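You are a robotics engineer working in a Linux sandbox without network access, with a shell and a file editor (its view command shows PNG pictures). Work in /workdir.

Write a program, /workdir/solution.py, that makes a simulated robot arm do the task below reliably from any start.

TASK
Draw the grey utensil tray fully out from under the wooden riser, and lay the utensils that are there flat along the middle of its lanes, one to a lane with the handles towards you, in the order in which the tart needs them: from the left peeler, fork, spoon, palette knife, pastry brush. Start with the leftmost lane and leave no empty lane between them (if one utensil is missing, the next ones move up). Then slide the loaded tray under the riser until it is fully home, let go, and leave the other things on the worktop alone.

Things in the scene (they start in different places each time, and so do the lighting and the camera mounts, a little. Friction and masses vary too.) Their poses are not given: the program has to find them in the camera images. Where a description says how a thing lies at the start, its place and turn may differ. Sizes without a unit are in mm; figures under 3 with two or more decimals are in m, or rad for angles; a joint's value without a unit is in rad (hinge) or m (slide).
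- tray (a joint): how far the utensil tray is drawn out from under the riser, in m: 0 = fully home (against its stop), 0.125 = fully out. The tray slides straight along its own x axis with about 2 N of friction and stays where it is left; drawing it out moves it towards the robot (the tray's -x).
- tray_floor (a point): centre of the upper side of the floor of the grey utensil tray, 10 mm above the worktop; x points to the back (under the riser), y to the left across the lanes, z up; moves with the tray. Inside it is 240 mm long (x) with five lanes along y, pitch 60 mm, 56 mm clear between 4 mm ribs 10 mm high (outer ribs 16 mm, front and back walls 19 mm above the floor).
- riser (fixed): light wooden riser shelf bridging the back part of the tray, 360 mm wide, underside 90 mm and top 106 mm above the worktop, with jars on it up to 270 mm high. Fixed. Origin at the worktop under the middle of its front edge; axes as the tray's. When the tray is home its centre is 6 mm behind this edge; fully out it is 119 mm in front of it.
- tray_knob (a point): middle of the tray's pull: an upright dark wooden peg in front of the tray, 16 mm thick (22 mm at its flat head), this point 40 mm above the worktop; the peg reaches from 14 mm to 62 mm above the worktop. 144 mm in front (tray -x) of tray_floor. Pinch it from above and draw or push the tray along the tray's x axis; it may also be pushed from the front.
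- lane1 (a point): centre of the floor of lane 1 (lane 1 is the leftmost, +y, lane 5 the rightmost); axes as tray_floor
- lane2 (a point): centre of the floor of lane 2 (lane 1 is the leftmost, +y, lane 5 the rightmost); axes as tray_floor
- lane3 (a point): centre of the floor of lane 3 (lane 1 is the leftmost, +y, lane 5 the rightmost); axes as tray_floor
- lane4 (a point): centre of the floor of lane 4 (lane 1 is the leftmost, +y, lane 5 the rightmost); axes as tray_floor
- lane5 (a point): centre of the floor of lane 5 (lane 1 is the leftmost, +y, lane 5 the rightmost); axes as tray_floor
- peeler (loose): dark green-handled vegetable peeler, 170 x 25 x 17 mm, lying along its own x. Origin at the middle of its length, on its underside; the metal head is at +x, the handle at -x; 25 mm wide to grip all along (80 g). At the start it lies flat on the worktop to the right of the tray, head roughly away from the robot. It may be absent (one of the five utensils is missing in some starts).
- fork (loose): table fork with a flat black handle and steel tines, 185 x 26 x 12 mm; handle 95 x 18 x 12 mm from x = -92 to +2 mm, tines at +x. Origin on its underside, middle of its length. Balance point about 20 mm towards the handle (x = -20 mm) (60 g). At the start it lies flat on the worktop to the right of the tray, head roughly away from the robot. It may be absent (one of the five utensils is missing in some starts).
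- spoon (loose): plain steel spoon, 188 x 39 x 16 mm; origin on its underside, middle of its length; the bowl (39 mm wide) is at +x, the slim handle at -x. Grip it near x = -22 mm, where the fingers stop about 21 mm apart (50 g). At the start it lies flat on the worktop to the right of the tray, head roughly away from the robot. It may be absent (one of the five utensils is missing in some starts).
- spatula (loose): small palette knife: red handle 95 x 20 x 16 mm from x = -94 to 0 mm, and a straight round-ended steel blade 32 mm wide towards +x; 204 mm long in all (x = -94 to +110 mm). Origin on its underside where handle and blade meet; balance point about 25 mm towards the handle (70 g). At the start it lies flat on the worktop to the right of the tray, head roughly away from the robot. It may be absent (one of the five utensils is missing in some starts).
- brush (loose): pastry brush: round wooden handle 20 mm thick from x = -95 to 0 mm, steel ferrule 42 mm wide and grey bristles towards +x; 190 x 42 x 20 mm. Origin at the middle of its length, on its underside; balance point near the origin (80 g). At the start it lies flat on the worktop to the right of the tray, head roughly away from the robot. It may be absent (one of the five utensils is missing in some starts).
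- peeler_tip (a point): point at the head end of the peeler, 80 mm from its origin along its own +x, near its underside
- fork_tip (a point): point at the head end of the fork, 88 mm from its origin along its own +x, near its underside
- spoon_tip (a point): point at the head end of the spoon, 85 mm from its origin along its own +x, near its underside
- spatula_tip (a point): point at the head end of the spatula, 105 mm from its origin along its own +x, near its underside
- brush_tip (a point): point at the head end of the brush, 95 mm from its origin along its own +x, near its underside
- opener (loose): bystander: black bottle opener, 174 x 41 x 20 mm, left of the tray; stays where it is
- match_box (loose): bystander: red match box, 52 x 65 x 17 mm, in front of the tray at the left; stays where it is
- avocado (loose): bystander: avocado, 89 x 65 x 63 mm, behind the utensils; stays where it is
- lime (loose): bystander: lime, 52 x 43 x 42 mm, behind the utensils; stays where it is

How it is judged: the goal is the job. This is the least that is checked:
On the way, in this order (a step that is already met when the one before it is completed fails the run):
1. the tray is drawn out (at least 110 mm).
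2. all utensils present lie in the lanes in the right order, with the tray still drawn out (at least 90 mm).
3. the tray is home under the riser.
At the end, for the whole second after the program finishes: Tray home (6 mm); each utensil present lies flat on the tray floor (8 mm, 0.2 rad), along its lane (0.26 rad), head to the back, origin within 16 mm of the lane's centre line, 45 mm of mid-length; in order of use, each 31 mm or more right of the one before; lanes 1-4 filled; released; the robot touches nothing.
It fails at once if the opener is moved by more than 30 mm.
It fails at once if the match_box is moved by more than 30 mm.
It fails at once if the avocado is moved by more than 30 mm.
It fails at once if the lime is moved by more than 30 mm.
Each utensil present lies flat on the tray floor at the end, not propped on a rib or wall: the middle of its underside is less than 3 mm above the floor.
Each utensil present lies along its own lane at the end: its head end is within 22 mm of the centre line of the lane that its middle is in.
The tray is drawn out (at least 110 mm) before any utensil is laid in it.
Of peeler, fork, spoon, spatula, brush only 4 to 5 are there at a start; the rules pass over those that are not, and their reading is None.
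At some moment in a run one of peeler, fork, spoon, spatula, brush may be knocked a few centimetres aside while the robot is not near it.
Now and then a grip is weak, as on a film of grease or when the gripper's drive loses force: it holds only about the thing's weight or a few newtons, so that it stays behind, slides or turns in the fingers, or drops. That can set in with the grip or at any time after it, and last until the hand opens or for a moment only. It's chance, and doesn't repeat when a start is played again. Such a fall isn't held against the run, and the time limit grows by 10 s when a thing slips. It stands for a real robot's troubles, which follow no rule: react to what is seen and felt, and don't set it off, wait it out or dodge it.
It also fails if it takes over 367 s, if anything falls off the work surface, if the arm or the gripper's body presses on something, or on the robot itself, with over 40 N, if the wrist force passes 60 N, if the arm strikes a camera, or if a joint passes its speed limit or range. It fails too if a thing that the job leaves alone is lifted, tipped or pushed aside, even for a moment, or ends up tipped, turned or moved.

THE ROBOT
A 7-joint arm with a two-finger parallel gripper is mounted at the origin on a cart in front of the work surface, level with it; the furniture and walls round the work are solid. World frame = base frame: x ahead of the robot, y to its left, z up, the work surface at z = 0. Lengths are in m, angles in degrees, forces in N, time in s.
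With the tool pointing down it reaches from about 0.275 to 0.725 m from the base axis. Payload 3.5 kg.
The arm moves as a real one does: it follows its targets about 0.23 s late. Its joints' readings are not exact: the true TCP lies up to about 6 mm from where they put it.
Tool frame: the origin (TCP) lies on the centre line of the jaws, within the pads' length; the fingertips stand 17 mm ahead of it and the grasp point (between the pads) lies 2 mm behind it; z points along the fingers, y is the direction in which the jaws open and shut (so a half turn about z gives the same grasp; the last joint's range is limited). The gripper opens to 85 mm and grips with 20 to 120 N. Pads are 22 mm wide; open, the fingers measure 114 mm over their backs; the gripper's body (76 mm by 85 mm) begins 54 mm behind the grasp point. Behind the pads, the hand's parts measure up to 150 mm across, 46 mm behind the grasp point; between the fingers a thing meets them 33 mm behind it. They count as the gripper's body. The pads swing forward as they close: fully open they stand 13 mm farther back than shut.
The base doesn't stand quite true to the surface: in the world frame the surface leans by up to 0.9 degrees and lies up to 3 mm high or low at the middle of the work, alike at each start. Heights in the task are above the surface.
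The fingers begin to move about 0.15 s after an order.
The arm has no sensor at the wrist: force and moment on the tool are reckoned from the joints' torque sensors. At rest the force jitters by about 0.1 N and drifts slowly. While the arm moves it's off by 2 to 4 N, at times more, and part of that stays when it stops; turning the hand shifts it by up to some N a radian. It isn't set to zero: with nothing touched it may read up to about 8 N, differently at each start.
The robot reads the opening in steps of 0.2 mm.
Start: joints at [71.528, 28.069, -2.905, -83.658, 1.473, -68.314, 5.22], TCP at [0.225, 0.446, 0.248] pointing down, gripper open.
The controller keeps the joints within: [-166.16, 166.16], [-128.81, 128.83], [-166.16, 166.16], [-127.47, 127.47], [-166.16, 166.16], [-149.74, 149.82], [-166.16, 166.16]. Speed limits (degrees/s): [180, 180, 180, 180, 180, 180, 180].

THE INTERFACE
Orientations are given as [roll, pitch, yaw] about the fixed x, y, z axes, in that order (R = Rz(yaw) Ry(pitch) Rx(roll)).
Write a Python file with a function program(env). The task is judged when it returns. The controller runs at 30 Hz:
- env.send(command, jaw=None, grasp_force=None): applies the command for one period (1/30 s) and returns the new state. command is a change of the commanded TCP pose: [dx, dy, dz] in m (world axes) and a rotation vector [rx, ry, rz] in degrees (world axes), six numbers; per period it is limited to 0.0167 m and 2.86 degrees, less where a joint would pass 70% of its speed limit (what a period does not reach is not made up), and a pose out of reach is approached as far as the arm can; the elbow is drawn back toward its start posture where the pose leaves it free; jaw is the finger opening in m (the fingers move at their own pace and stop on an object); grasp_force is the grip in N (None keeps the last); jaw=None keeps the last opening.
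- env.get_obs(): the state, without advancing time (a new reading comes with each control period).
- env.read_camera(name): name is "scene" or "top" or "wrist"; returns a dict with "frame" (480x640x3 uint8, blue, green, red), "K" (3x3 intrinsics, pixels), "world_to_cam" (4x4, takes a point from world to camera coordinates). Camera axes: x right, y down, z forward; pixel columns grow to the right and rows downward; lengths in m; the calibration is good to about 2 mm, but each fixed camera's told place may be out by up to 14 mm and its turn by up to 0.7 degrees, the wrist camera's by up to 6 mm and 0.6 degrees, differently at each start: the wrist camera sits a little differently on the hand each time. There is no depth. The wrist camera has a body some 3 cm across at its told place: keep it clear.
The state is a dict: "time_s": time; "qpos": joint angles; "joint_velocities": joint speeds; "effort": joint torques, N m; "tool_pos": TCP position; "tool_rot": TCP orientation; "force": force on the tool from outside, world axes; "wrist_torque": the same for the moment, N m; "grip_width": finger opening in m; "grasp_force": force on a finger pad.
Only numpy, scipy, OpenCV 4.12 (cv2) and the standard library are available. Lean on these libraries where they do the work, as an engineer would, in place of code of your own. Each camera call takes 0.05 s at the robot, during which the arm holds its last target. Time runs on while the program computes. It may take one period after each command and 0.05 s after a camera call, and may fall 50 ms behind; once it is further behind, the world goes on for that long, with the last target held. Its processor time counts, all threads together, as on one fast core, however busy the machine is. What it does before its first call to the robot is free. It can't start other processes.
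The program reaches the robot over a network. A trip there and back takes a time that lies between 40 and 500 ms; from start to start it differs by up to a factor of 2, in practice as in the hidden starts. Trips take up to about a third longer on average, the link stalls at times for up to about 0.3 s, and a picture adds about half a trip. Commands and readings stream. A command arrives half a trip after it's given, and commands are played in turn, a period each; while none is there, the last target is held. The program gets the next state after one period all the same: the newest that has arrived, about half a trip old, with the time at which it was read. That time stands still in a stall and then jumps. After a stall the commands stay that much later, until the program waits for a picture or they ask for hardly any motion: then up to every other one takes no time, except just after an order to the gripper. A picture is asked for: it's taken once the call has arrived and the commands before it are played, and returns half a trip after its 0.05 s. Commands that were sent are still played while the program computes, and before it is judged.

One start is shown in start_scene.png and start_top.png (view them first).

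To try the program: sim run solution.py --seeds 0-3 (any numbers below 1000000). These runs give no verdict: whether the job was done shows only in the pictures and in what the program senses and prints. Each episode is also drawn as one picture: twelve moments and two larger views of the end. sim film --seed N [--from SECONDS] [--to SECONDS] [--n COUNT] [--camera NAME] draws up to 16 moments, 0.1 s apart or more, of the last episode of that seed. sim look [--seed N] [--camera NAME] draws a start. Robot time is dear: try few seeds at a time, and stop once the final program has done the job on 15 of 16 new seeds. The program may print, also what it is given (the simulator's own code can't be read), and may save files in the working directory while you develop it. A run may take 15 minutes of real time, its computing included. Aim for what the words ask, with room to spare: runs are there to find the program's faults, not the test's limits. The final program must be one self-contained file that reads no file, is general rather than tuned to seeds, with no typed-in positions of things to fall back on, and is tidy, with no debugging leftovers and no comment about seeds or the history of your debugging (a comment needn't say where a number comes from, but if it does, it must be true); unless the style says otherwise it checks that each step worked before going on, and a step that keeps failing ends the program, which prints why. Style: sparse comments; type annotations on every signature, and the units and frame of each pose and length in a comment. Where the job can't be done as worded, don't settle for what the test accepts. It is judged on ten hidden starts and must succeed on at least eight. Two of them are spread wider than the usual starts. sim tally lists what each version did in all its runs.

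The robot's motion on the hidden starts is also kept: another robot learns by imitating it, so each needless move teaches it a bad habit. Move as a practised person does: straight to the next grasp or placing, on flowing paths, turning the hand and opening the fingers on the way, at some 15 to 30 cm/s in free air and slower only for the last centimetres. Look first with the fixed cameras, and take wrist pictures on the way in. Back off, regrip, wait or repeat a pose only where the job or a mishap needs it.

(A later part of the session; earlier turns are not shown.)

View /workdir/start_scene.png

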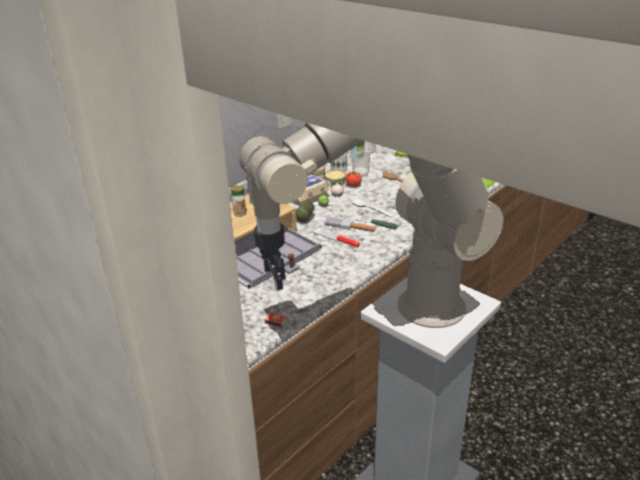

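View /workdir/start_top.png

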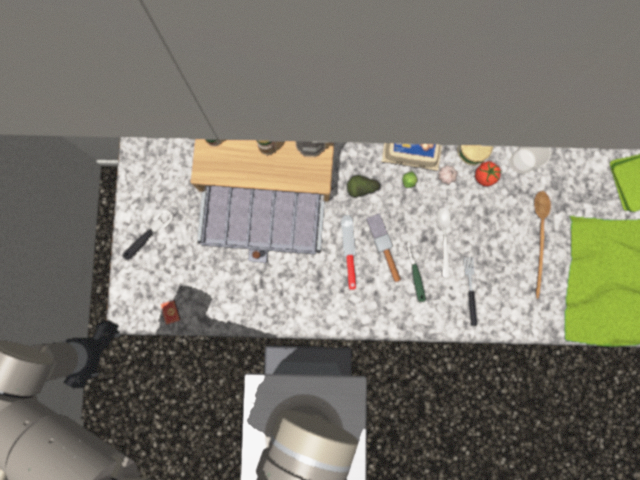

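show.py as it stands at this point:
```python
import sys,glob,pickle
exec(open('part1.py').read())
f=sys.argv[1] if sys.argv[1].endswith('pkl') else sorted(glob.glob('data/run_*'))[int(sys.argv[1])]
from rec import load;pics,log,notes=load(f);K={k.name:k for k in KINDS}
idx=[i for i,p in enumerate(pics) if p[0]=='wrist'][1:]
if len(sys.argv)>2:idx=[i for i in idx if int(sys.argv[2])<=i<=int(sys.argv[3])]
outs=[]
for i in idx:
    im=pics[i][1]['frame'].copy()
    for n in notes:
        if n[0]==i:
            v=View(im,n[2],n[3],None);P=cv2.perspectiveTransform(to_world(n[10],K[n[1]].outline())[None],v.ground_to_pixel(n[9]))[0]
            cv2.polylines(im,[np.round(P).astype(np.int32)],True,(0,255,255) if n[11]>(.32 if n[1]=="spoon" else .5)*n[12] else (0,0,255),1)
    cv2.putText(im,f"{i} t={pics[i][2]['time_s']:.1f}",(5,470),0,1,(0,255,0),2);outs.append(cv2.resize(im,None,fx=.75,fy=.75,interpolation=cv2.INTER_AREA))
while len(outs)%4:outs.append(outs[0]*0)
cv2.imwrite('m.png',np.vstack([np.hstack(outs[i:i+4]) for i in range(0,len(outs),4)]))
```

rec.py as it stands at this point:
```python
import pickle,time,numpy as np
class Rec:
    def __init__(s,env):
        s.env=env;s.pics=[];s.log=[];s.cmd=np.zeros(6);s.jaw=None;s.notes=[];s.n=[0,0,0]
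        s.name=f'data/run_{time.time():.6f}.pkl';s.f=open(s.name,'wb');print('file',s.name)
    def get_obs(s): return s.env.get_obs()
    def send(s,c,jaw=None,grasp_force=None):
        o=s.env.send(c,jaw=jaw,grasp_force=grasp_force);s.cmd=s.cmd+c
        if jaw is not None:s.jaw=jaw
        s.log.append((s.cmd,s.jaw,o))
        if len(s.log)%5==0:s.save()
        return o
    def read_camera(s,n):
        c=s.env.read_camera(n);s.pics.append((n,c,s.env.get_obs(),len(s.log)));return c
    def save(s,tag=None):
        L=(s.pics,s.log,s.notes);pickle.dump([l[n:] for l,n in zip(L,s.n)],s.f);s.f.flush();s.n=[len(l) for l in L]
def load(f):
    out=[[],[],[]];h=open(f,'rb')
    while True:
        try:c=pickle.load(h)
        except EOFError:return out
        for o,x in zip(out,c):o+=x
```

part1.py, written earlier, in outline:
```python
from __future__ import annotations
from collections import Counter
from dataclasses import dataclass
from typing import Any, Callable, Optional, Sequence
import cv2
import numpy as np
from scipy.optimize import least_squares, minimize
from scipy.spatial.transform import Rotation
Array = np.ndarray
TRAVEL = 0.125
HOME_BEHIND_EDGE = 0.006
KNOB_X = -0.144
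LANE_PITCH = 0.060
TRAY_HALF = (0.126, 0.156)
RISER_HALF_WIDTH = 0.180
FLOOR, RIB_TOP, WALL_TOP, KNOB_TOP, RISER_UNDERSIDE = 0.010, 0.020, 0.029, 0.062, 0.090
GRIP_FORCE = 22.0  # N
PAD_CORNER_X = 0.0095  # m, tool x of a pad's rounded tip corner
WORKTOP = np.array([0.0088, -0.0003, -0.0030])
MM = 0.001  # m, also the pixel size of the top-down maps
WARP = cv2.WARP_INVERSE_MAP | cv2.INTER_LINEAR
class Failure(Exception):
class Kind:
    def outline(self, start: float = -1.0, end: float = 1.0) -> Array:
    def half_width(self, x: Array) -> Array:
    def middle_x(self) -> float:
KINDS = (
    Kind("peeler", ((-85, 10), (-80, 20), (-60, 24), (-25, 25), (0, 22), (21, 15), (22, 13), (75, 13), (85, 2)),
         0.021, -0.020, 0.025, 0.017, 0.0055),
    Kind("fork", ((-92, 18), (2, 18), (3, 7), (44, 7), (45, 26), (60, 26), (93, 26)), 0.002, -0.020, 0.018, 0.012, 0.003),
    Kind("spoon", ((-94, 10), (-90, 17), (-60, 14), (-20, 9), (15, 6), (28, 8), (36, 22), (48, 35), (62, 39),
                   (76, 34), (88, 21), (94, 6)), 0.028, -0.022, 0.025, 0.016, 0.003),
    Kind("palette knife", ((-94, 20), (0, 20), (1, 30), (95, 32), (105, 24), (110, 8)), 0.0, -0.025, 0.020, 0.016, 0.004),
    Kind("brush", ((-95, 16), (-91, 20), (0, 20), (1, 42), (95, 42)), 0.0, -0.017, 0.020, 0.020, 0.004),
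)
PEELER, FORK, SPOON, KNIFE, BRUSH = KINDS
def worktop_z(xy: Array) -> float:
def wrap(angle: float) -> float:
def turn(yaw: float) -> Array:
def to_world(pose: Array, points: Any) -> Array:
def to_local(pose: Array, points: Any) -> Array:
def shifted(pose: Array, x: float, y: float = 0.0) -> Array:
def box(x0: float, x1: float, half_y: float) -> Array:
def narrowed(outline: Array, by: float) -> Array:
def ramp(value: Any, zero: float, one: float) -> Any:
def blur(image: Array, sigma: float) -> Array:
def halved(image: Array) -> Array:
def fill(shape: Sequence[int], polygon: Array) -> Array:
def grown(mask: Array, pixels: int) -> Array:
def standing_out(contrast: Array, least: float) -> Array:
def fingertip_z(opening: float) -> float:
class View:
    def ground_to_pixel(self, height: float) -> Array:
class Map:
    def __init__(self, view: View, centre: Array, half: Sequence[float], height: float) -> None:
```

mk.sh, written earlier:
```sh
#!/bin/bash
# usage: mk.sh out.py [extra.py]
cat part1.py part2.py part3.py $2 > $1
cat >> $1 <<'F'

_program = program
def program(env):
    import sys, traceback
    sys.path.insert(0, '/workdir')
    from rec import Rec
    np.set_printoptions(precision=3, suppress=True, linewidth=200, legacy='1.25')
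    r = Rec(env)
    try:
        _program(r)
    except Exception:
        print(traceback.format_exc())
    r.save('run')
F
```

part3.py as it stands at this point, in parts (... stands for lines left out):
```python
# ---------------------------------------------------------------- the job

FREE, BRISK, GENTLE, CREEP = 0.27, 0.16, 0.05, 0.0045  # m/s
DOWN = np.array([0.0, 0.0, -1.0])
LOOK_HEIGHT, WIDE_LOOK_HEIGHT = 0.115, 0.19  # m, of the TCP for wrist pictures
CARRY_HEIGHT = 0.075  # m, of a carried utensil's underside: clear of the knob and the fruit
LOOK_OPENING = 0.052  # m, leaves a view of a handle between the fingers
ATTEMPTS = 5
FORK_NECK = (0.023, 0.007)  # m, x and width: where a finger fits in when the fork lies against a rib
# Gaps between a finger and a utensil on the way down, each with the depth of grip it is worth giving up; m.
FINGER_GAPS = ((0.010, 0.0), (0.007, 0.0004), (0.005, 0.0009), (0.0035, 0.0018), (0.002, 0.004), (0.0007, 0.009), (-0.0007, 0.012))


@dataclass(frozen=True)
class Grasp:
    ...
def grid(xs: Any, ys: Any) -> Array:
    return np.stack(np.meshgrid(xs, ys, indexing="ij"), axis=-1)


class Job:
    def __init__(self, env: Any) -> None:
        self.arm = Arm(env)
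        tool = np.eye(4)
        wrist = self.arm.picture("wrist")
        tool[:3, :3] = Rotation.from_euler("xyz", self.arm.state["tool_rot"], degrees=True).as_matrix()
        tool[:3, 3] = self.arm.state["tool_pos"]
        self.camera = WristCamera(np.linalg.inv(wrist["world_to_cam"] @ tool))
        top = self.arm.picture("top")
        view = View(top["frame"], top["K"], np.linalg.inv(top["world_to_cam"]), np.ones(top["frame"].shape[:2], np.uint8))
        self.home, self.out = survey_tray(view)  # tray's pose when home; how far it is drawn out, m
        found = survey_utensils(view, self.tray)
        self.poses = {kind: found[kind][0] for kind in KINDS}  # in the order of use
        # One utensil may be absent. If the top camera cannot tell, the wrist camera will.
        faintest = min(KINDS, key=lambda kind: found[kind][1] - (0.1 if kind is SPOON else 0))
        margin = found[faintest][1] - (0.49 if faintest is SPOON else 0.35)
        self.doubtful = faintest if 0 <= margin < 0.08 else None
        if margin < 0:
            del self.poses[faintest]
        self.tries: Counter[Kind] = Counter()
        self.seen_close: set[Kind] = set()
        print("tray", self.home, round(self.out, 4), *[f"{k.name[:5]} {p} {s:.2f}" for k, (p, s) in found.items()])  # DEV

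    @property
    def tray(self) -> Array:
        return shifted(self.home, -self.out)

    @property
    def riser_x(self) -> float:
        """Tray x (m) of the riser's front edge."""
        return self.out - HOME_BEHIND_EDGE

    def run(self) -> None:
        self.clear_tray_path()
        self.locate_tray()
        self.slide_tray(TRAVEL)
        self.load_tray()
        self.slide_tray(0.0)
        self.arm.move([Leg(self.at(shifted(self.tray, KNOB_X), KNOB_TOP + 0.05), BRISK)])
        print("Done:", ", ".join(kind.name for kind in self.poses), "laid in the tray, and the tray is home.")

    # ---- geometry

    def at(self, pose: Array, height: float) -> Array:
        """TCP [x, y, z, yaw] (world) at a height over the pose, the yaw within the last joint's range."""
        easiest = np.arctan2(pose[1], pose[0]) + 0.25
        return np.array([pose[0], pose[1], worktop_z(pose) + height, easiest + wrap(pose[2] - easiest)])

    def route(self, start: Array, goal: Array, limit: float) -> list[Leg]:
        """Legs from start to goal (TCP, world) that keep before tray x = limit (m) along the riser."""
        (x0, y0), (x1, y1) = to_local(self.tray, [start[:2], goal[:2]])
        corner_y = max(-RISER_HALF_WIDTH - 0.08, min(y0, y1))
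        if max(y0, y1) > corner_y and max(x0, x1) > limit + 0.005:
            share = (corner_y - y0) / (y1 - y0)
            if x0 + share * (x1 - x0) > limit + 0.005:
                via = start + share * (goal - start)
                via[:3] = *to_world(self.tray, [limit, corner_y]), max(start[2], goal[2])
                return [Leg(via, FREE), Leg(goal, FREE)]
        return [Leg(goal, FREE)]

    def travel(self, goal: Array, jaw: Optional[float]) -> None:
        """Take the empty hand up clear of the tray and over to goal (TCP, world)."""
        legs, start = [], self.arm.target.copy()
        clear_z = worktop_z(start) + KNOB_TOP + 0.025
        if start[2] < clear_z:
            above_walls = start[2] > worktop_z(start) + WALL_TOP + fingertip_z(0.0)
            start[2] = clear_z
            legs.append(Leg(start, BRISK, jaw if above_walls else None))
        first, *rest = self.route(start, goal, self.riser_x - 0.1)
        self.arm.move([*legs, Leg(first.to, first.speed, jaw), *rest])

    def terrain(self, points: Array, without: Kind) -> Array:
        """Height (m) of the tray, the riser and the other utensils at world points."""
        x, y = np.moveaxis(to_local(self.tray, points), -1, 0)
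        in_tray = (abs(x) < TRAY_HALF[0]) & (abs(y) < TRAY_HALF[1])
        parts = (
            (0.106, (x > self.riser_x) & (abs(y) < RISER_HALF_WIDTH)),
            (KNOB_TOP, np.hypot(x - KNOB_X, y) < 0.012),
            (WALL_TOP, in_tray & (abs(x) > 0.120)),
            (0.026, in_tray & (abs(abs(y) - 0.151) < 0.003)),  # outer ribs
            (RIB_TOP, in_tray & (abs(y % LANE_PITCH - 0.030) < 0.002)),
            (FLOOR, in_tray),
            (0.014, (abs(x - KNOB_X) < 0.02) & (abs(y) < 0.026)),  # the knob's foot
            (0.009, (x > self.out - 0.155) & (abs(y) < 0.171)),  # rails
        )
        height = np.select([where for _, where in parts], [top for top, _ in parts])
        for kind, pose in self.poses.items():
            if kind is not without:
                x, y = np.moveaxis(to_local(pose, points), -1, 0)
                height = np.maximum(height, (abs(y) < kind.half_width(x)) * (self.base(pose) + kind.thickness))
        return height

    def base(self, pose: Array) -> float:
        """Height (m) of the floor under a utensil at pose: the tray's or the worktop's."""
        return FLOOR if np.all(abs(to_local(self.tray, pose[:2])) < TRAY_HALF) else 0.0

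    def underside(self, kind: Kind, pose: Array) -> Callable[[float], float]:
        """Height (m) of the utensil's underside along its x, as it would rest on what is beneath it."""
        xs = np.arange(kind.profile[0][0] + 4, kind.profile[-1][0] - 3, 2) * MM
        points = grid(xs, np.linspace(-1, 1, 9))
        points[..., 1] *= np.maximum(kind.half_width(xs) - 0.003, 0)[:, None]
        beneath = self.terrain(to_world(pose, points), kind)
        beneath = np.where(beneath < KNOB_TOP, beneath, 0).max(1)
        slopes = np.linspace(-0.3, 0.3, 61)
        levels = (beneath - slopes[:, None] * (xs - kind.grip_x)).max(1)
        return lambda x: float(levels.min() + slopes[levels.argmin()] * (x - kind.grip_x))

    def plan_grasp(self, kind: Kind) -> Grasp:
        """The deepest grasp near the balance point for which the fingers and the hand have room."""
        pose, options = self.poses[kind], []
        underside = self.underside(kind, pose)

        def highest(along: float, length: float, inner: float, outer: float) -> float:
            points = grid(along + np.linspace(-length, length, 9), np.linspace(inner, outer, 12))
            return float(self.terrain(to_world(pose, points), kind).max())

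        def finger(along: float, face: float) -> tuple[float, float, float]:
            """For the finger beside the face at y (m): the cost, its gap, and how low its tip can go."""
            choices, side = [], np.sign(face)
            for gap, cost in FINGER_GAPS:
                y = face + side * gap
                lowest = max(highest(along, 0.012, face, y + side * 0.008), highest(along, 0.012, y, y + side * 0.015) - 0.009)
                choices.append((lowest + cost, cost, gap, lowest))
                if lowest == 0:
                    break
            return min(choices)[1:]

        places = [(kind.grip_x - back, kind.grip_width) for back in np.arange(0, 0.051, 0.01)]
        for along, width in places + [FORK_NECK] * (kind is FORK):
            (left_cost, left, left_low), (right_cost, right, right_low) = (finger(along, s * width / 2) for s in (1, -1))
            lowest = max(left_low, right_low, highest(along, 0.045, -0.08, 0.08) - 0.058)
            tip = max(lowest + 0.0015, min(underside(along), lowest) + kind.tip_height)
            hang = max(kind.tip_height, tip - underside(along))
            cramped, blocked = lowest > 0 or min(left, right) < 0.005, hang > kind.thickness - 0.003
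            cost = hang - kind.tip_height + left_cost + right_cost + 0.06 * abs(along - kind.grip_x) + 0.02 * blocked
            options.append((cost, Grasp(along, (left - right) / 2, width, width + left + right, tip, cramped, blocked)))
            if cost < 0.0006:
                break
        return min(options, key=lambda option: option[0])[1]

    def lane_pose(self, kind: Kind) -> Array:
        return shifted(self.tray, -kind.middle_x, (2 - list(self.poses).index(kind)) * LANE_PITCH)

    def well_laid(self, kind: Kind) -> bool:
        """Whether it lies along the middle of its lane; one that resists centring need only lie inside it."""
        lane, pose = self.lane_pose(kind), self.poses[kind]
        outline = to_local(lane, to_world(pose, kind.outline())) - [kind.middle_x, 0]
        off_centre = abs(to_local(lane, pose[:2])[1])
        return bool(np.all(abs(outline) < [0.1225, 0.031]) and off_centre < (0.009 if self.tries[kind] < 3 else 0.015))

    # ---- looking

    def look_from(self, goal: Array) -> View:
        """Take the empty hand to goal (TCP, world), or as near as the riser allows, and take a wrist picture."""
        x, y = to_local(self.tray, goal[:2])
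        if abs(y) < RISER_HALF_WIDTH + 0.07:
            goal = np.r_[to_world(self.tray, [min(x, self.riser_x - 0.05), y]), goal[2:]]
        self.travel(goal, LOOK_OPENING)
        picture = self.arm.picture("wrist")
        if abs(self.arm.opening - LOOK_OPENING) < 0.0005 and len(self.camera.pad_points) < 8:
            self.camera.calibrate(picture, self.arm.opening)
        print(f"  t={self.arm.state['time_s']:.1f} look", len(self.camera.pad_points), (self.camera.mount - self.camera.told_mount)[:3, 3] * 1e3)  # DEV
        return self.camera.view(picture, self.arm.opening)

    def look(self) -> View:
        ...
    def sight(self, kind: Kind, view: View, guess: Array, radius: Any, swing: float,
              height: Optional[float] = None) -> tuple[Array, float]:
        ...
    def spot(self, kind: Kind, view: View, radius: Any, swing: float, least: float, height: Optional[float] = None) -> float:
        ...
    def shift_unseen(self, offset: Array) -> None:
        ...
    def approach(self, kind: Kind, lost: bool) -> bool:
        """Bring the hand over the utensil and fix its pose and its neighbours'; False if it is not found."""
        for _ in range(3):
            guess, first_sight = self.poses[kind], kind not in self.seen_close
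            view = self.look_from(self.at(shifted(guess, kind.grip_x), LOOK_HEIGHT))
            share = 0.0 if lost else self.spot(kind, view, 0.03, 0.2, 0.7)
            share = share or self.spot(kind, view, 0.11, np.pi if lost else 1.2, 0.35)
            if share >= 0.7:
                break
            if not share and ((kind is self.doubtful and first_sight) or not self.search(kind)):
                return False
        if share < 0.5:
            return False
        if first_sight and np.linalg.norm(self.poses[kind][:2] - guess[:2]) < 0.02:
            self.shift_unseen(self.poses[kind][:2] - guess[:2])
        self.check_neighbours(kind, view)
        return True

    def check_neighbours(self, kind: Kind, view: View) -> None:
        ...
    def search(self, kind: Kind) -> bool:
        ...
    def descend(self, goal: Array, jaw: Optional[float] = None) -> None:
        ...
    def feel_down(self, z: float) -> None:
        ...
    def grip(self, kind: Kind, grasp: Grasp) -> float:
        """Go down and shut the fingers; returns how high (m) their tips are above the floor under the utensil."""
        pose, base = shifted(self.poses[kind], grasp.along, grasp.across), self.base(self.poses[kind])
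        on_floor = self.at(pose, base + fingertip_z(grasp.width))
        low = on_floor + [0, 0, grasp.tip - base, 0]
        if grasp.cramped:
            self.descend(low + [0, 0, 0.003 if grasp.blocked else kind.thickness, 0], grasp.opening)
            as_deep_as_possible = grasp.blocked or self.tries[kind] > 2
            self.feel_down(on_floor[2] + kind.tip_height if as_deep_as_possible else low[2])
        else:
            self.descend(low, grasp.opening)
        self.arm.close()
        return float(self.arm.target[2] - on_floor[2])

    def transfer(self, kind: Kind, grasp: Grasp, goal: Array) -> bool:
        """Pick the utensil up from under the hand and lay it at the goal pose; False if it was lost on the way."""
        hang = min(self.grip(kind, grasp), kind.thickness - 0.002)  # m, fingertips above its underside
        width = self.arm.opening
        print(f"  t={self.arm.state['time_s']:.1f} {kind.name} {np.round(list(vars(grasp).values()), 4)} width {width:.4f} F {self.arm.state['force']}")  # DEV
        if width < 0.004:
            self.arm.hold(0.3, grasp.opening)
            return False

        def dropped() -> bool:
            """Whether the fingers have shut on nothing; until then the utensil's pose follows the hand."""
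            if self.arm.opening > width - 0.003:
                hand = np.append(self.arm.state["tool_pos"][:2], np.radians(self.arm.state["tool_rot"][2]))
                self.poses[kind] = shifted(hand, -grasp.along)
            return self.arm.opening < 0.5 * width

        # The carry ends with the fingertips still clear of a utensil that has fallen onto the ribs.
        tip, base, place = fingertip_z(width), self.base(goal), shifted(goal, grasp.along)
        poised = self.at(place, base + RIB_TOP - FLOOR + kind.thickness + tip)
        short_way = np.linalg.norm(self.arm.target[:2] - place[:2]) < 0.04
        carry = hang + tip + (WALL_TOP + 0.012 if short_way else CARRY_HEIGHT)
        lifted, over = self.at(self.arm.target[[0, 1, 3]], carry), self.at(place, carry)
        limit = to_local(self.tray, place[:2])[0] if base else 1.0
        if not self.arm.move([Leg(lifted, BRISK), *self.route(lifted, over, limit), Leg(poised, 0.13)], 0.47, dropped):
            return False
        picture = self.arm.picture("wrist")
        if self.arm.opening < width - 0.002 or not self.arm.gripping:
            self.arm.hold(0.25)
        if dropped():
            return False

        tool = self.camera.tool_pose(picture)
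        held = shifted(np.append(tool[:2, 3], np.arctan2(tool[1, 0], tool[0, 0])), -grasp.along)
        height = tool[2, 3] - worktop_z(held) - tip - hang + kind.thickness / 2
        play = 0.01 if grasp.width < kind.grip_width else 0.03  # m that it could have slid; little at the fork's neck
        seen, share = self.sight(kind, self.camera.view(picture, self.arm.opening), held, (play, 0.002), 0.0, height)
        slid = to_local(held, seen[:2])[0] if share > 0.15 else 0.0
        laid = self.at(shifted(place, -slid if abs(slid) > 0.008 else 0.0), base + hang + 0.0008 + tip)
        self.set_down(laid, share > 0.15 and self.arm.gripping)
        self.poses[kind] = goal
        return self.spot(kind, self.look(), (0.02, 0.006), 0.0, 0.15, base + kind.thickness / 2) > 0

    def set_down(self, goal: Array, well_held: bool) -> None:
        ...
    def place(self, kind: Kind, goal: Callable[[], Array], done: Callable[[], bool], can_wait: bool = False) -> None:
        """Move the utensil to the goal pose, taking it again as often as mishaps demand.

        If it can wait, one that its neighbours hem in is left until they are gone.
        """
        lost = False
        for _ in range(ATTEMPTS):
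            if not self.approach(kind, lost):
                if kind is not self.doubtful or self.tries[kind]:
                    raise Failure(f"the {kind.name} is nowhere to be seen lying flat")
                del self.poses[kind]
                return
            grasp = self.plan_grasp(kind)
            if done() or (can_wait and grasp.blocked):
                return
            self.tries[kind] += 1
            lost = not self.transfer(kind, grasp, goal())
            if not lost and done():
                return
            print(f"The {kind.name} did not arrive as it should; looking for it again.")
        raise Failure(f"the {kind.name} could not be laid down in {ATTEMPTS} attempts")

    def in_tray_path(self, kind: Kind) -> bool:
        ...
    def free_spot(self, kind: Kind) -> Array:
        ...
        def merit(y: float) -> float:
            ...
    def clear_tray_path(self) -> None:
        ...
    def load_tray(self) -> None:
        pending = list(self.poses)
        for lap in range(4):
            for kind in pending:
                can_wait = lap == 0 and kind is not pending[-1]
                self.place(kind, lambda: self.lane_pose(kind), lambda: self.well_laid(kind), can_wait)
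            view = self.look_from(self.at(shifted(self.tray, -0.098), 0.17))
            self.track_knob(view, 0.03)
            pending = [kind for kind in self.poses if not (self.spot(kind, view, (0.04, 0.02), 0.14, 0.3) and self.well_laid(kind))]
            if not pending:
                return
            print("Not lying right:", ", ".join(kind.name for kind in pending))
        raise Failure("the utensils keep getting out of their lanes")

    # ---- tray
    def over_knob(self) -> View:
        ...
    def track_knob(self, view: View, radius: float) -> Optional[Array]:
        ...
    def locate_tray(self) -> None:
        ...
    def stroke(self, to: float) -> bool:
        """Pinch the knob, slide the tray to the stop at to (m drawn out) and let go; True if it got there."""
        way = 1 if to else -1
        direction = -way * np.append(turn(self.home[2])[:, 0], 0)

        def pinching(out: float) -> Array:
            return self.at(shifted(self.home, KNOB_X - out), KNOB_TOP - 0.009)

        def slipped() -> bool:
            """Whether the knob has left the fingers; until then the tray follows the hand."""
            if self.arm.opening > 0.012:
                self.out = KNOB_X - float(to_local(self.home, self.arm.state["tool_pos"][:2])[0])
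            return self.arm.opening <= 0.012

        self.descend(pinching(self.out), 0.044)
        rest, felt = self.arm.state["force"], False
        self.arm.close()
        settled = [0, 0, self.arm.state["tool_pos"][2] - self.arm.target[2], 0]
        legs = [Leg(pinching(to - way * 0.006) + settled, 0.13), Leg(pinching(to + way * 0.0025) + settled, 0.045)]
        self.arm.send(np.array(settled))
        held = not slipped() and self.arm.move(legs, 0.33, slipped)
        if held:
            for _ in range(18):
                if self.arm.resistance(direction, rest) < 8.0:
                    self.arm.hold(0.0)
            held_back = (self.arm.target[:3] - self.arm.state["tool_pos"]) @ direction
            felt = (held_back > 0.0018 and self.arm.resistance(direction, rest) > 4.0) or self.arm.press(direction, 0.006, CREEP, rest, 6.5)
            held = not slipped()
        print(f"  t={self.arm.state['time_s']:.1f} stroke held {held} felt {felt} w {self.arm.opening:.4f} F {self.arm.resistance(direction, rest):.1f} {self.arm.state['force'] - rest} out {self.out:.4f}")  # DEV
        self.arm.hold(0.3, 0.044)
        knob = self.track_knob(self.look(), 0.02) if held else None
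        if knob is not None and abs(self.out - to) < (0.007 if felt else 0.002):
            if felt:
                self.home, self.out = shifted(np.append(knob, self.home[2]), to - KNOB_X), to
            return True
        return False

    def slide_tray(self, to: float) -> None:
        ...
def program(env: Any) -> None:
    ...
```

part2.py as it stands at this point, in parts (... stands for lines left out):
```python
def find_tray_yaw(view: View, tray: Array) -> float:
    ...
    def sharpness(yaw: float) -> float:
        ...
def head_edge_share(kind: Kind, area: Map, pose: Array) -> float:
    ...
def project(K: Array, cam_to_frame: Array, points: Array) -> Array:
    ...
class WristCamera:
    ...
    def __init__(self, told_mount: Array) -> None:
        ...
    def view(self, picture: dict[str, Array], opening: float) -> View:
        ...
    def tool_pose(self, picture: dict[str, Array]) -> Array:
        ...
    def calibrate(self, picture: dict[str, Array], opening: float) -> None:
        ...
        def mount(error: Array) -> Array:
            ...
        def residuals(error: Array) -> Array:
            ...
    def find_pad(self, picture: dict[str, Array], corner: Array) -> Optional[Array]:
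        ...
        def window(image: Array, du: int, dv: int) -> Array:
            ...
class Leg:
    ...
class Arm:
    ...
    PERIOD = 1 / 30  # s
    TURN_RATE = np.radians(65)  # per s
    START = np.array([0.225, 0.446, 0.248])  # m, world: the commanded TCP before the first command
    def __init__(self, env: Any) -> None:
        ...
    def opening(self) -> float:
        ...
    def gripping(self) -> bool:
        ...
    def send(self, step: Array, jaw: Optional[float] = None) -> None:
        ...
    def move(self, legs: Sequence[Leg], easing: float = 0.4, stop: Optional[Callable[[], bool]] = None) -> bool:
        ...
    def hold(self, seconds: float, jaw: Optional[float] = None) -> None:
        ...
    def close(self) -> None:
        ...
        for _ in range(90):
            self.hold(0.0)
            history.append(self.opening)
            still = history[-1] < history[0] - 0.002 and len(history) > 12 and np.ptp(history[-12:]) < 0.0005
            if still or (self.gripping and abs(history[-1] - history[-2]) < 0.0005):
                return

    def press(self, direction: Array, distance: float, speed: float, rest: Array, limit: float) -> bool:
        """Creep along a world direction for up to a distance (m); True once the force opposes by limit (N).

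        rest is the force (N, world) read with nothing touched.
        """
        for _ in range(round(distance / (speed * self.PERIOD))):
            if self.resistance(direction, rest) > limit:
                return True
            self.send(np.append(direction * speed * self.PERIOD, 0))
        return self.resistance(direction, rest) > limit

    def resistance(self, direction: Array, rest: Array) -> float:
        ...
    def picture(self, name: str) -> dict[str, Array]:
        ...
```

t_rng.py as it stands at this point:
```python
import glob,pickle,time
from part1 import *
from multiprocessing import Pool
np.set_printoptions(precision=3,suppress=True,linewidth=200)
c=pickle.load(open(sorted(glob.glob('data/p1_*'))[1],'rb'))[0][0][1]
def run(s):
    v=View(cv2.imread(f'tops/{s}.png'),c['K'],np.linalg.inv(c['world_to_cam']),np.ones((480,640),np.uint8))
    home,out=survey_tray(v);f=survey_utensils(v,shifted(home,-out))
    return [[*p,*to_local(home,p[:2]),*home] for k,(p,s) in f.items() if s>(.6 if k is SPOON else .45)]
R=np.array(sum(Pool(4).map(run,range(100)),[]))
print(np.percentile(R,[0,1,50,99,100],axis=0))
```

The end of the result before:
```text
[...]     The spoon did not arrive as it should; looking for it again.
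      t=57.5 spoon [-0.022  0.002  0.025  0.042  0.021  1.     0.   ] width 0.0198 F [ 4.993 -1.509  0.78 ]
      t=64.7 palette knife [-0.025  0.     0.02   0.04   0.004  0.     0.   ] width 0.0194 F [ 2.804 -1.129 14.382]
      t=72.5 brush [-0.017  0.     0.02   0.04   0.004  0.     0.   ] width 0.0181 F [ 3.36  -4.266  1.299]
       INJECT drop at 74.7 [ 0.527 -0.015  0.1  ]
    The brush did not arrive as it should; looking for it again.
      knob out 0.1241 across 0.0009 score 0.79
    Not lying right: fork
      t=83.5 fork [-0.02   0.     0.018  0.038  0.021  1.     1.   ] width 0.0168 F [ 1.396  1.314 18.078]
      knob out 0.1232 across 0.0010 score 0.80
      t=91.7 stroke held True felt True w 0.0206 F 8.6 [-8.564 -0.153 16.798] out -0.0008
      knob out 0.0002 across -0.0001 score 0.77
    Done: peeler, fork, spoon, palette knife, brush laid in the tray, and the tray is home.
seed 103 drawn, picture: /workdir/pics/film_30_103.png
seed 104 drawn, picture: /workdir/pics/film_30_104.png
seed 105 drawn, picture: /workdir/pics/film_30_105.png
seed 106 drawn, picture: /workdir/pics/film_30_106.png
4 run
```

```bash
cd /workdir && python3 show.py data/run_1799227676.018510.pkl 5 8 && cp m.png m1.png; python3 show.py data/run_1799227676.002544.pkl 9 16; cp m.png m2.png;  python3 show.py data/run_1799227676.456672.pkl 11 26
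```

View /workdir/m1.png

View /workdir/m2.png

View /workdir/m.png

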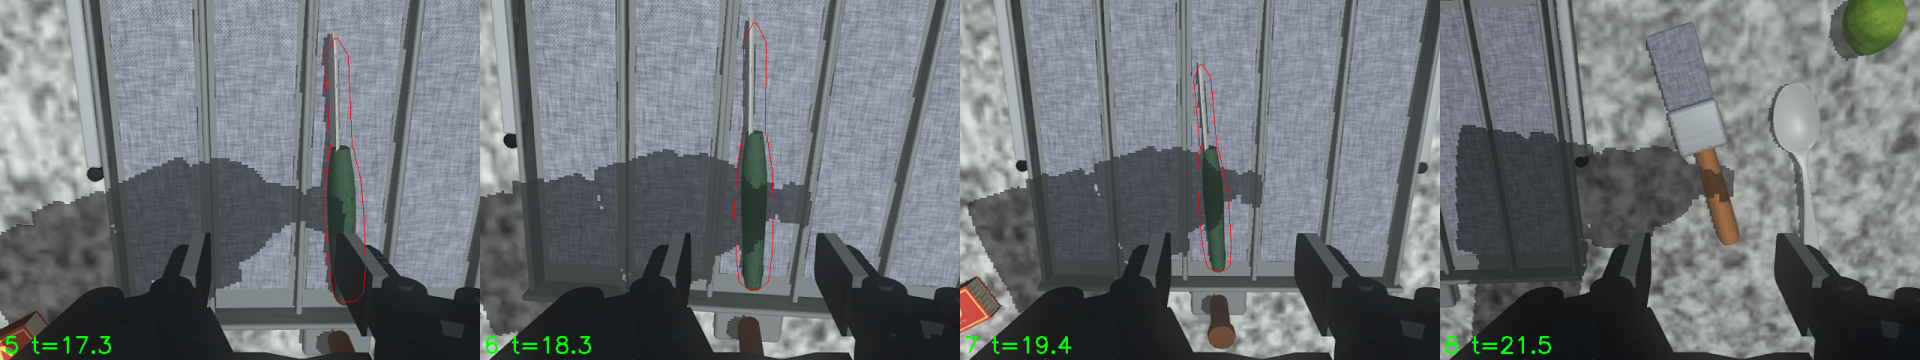

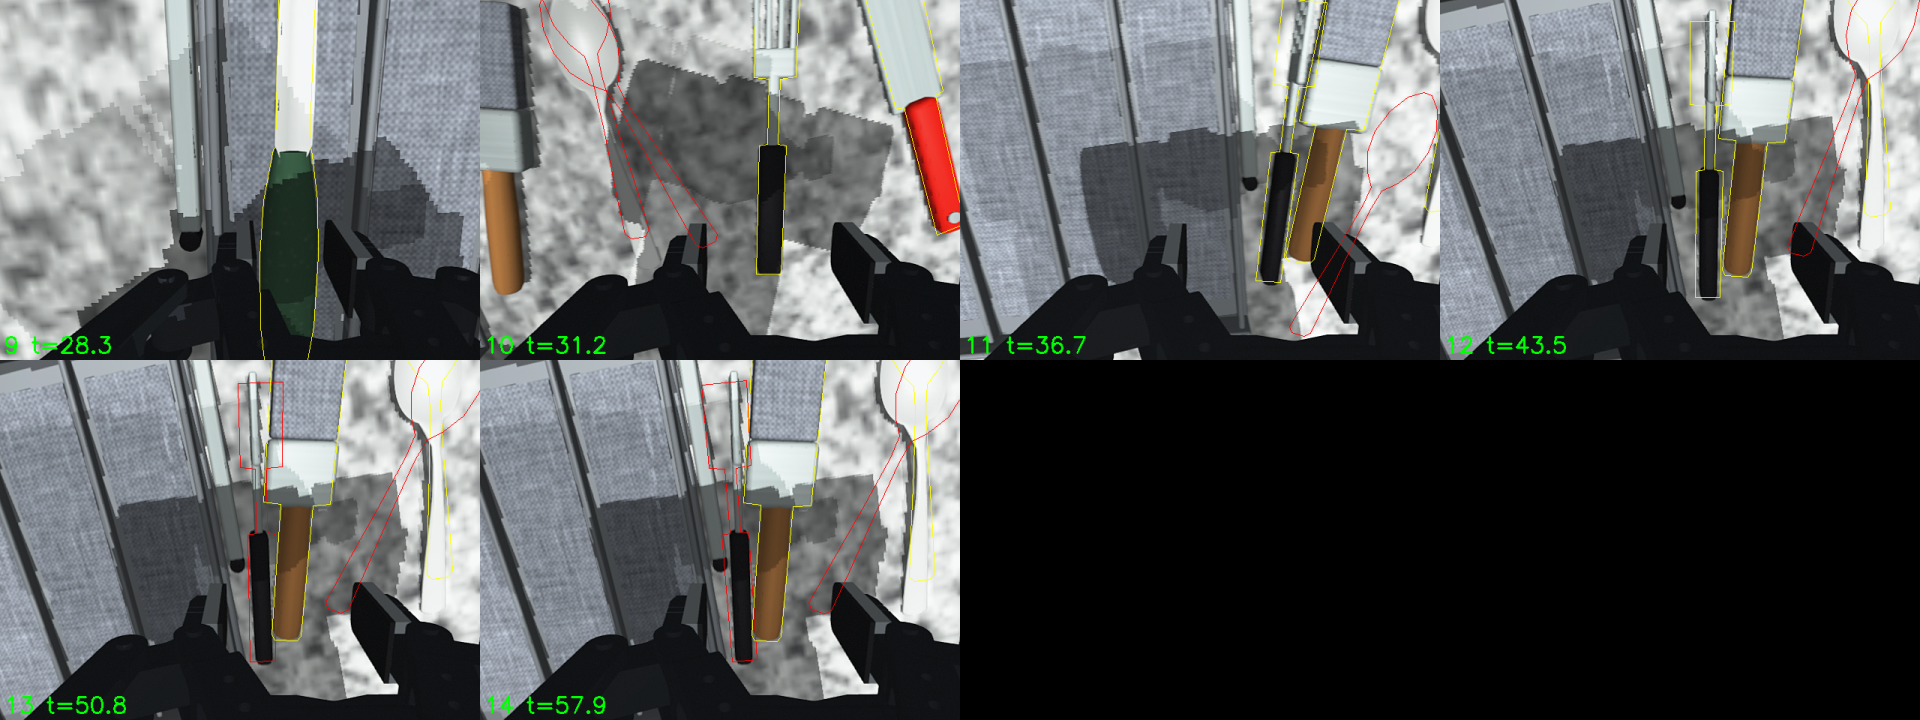

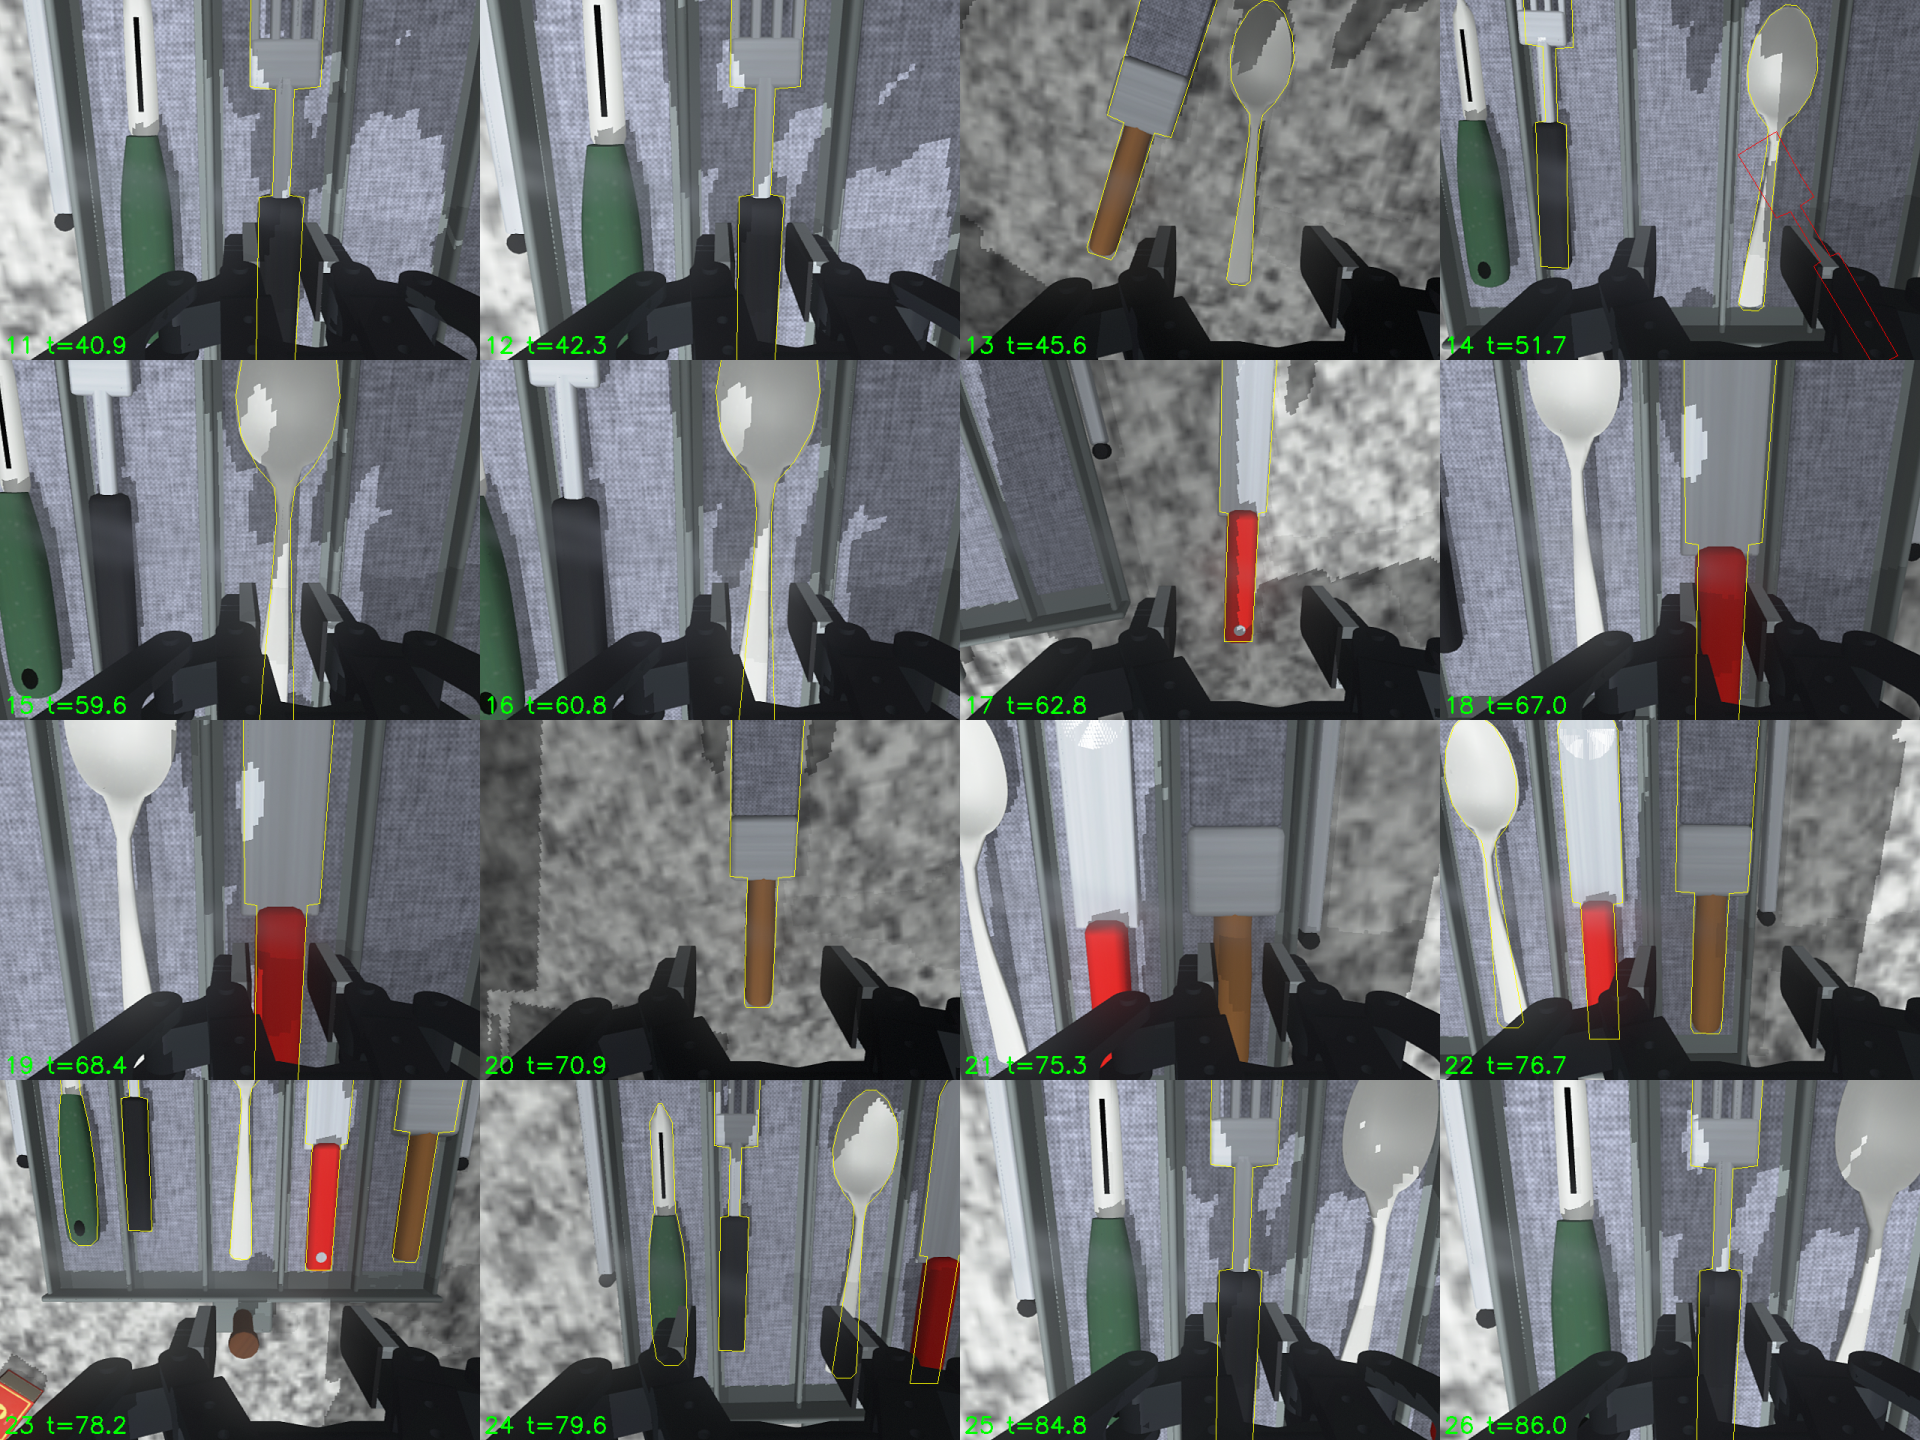

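```bash
cd /workdir && cat > t_weak.py <<'E'
from rec import load
import numpy as np,glob
n=0
for f in sorted(glob.glob('data/run_*')):
    log=load(f)[1];t0=None;ev=[];prev=None
    for c,j,o in log:
        if j==0 and t0 is None and o['grasp_force']>15 and prev!='w':t0=o['time_s'];w=o['grip_width'];n+=1
        if j is not None and j>0:
            if t0 is not None and j>w:t0=None
            prev=None
        if t0 is not None and o['grasp_force']<12 and j==0 and o['grip_width']<w+.0015 and o['grip_width']>w-.001:
            ev.append((round(w*1e3,1),round(o['time_s']-t0,2),round(o['grasp_force'],1)));t0=None;prev='w'
    if ev:print(f,ev)
print(n)
E
python3 t_weak.py
```

```text
data/run_1799225413.528.pkl [(19.3, 0.23, 7.8)]
data/run_1799225628.646.pkl [(24.4, 0.28, 8.0)]
data/run_1799226674.312.pkl [(17.3, 0.26, 9.8), (19.4, 0.43, 9.4)]
data/run_1799226675.301.pkl [(18.1, 0.33, 11.7)]
data/run_1799226675.496.pkl [(24.4, 0.26, 9.7)]
data/run_1799226980.212.pkl [(24.4, 0.1, 7.6), (24.4, 0.27, 8.9), (19.3, 0.17, 4.5)]
data/run_1799226980.221.pkl [(24.4, 0.17, 0.0)]
data/run_1799227312.186.pkl [(24.4, 0.23, 6.7)]
data/run_1799227312.190.pkl [(24.4, 0.16, 0.0), (25.4, 0.33, 0.0), (19.4, 0.17, 0.0), (18.1, 0.6, 0.0)]
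data/run_1799227676.002544.pkl [(24.4, 0.27, 9.8), (17.3, 0.33, 0.0)]
data/run_1799227676.018510.pkl [(24.4, 0.99, 10.8), (24.1, 0.43, 0.0)]
data/run_1799227676.122058.pkl [(24.4, 0.15, 0.0), (17.3, 0.27, 7.5), (25.9, 0.18, 4.2), (19.4, 0.33, 0.0), (18.1, 0.19, 0.0)]
data/run_1799227676.456672.pkl [(24.4, 0.23, 7.8), (24.4, 0.27, 9.5)]
158
```

```bash
cd /workdir && python3 - <<'E'
s=open('part3.py').read()
def rep(a,b):
    global s
    assert s.count(a)==1,a
    s=s.replace(a,b)
rep("""ATTEMPTS = 5
""","""REACH = (0.29, 0.70)  # m from the base axis, within which pictures are taken
OFF_MIDDLE = 0.009  # m from a lane's centre line, beyond which a utensil is laid again
ATTEMPTS = 5
""")
old=s[s.index("    def well_laid("):s.index("    # ---- looking")]
rep(old,'''    def off_middle(self, kind: Kind) -> float:
        """How far (m) the utensil's origin is from the centre line of its lane."""
        return abs(float(to_local(self.lane_pose(kind), self.poses[kind][:2])[1]))

    def well_laid(self, kind: Kind) -> bool:
        """Whether it lies along the middle of its lane; one that resists centring need only lie inside it."""
        outline = to_local(self.lane_pose(kind), to_world(self.poses[kind], kind.outline())) - [kind.middle_x, 0]
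        allowed = OFF_MIDDLE if self.failed_tries[kind] < 3 else 0.015
        return bool(np.all(abs(outline) < [0.1225, 0.031]) and self.off_middle(kind) < allowed)

''')
rep("self.tries: Counter[Kind] = Counter()","self.failed_tries: Counter[Kind] = Counter()  # in a row")
rep("grasp.blocked or self.tries[kind] > 2","grasp.blocked or self.failed_tries[kind] > 1")
rep("if kind is not self.doubtful or self.tries[kind]:","if kind is not self.doubtful:")
rep("""            self.tries[kind] += 1
            lost = not self.transfer(kind, grasp, goal())
            if not lost and done():
                return
""","""            lost = not self.transfer(kind, grasp, goal())
            if not lost and done():
                self.failed_tries[kind] = 0
                return
            self.failed_tries[kind] += 1
""")
rep("((kind is self.doubtful and first_sight) or not self.search(kind))","(kind is self.doubtful or not self.search(kind))")
rep("""            self.arm.hold(0.3, grasp.opening)
            return False
""","""            self.arm.hold(0.3, grasp.opening)
            return False
        if kind is self.doubtful:
            self.doubtful = None
""")
rep('''        """Take the empty hand to goal (TCP, world), or as near as the riser allows, and take a wrist picture."""
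''','''        """Take the empty hand to goal (TCP, world), or as near as reach and riser allow, and take a wrist picture."""
        radius = np.linalg.norm(goal[:2])
        goal = np.r_[goal[:2] * np.clip(radius, *REACH) / radius, goal[2:]]
''')
rep("""        self.arm.close()
        return float(self.arm.target[2] - on_floor[2])""","""        self.arm.close()
        self.arm.accept_shortfall()
        return float(self.arm.target[2] - on_floor[2])""")
rep("""            if not pending:
                return
""","""            if not pending:
                for kind in self.poses:
                    if self.off_middle(kind) > OFF_MIDDLE:
                        print(f"The {kind.name} could not be centred: it is {self.off_middle(kind) / MM:.0f} mm off.")
                return
""")
open('part3.py','w').write(s)
s=open('part2.py').read()
rep("""    def press(""",'''    def accept_shortfall(self) -> None:
        """With the arm at rest: a target out of reach has become the place that the arm got to."""
        if np.linalg.norm(self.target[:3] - self.state["tool_pos"]) > 0.006:
            self.target = np.append(self.state["tool_pos"], self.target[3])

    def press(''')
open('part2.py','w').write(s)
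E
cat > t_rng.py <<'E'
import glob,pickle,time
from part1 import *
from multiprocessing import Pool
np.set_printoptions(precision=3,suppress=True,linewidth=200)
c=pickle.load(open(sorted(glob.glob('data/p1_*'))[1],'rb'))[0][0][1]
def run(s):
    v=View(cv2.imread(f'tops/{s}.png'),c['K'],np.linalg.inv(c['world_to_cam']),np.ones((480,640),np.uint8))
    home,out=survey_tray(v);f=survey_utensils(v,shifted(home,-out))
    return [[np.hypot(*shifted(p,k.grip_x)[:2]),np.hypot(*shifted(home,-.269)[:2]),np.hypot(*shifted(home,-.15,.12)[:2]),s] for k,(p,sc) in f.items() if sc>(.6 if k is SPOON else .45)]
R=np.array(sum(Pool(4).map(run,range(100)),[]))
print(np.percentile(R,[0,1,50,99,100],axis=0)); print(R[np.argsort(R[:,0])[-4:]],R[np.argsort(R[:,1])[:1]])
E
OPENBLAS_NUM_THREADS=1 python3 t_rng.py
cat > slipknob.py <<'E'

_plain = program
class Slipper:
    def __init__(s, env):
        s.env=env; s.t=None; s.n=0; s.pics=env.pics; s.notes=env.notes; s.shut=False; s.armed=False
    def get_obs(s): return s.env.get_obs()
    def read_camera(s,n): return s.env.read_camera(n)
    def send(s,c,jaw=None,grasp_force=None):
        o=s.env.get_obs(); w=o['grip_width']
        if jaw is not None: s.armed=jaw==0; s.t=None
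        if s.armed and o['grasp_force']>15 and abs(w-.0206)<.0005 and o['tool_pos'][2]>.045:
            s.armed=False; s.n+=1
            if s.n in (1,3): s.t=14
        if s.t is not None:
            s.t-=1
            if s.t==0: jaw=.023; print('   INJECT knob slip')
            if s.t==-9: jaw=0.0; s.t=None
        return s.env.send(c,jaw=jaw,grasp_force=grasp_force)
def program(env): _plain(Slipper(env))
E
./mk.sh dev2.py slipknob.py
```

```text
[[ 0.394  0.34   0.5    0.   ]
 [ 0.411  0.355  0.505  0.5  ]
 [ 0.531  0.423  0.585 50.   ]
 [ 0.657  0.481  0.644 98.   ]
 [ 0.676  0.486  0.652 99.   ]]
[[ 0.663  0.412  0.566 14.   ]
 [ 0.663  0.423  0.59  94.   ]
 [ 0.669  0.392  0.558  3.   ]
 [ 0.676  0.395  0.556 76.   ]] [[ 0.499  0.34   0.5   22.   ]]
```

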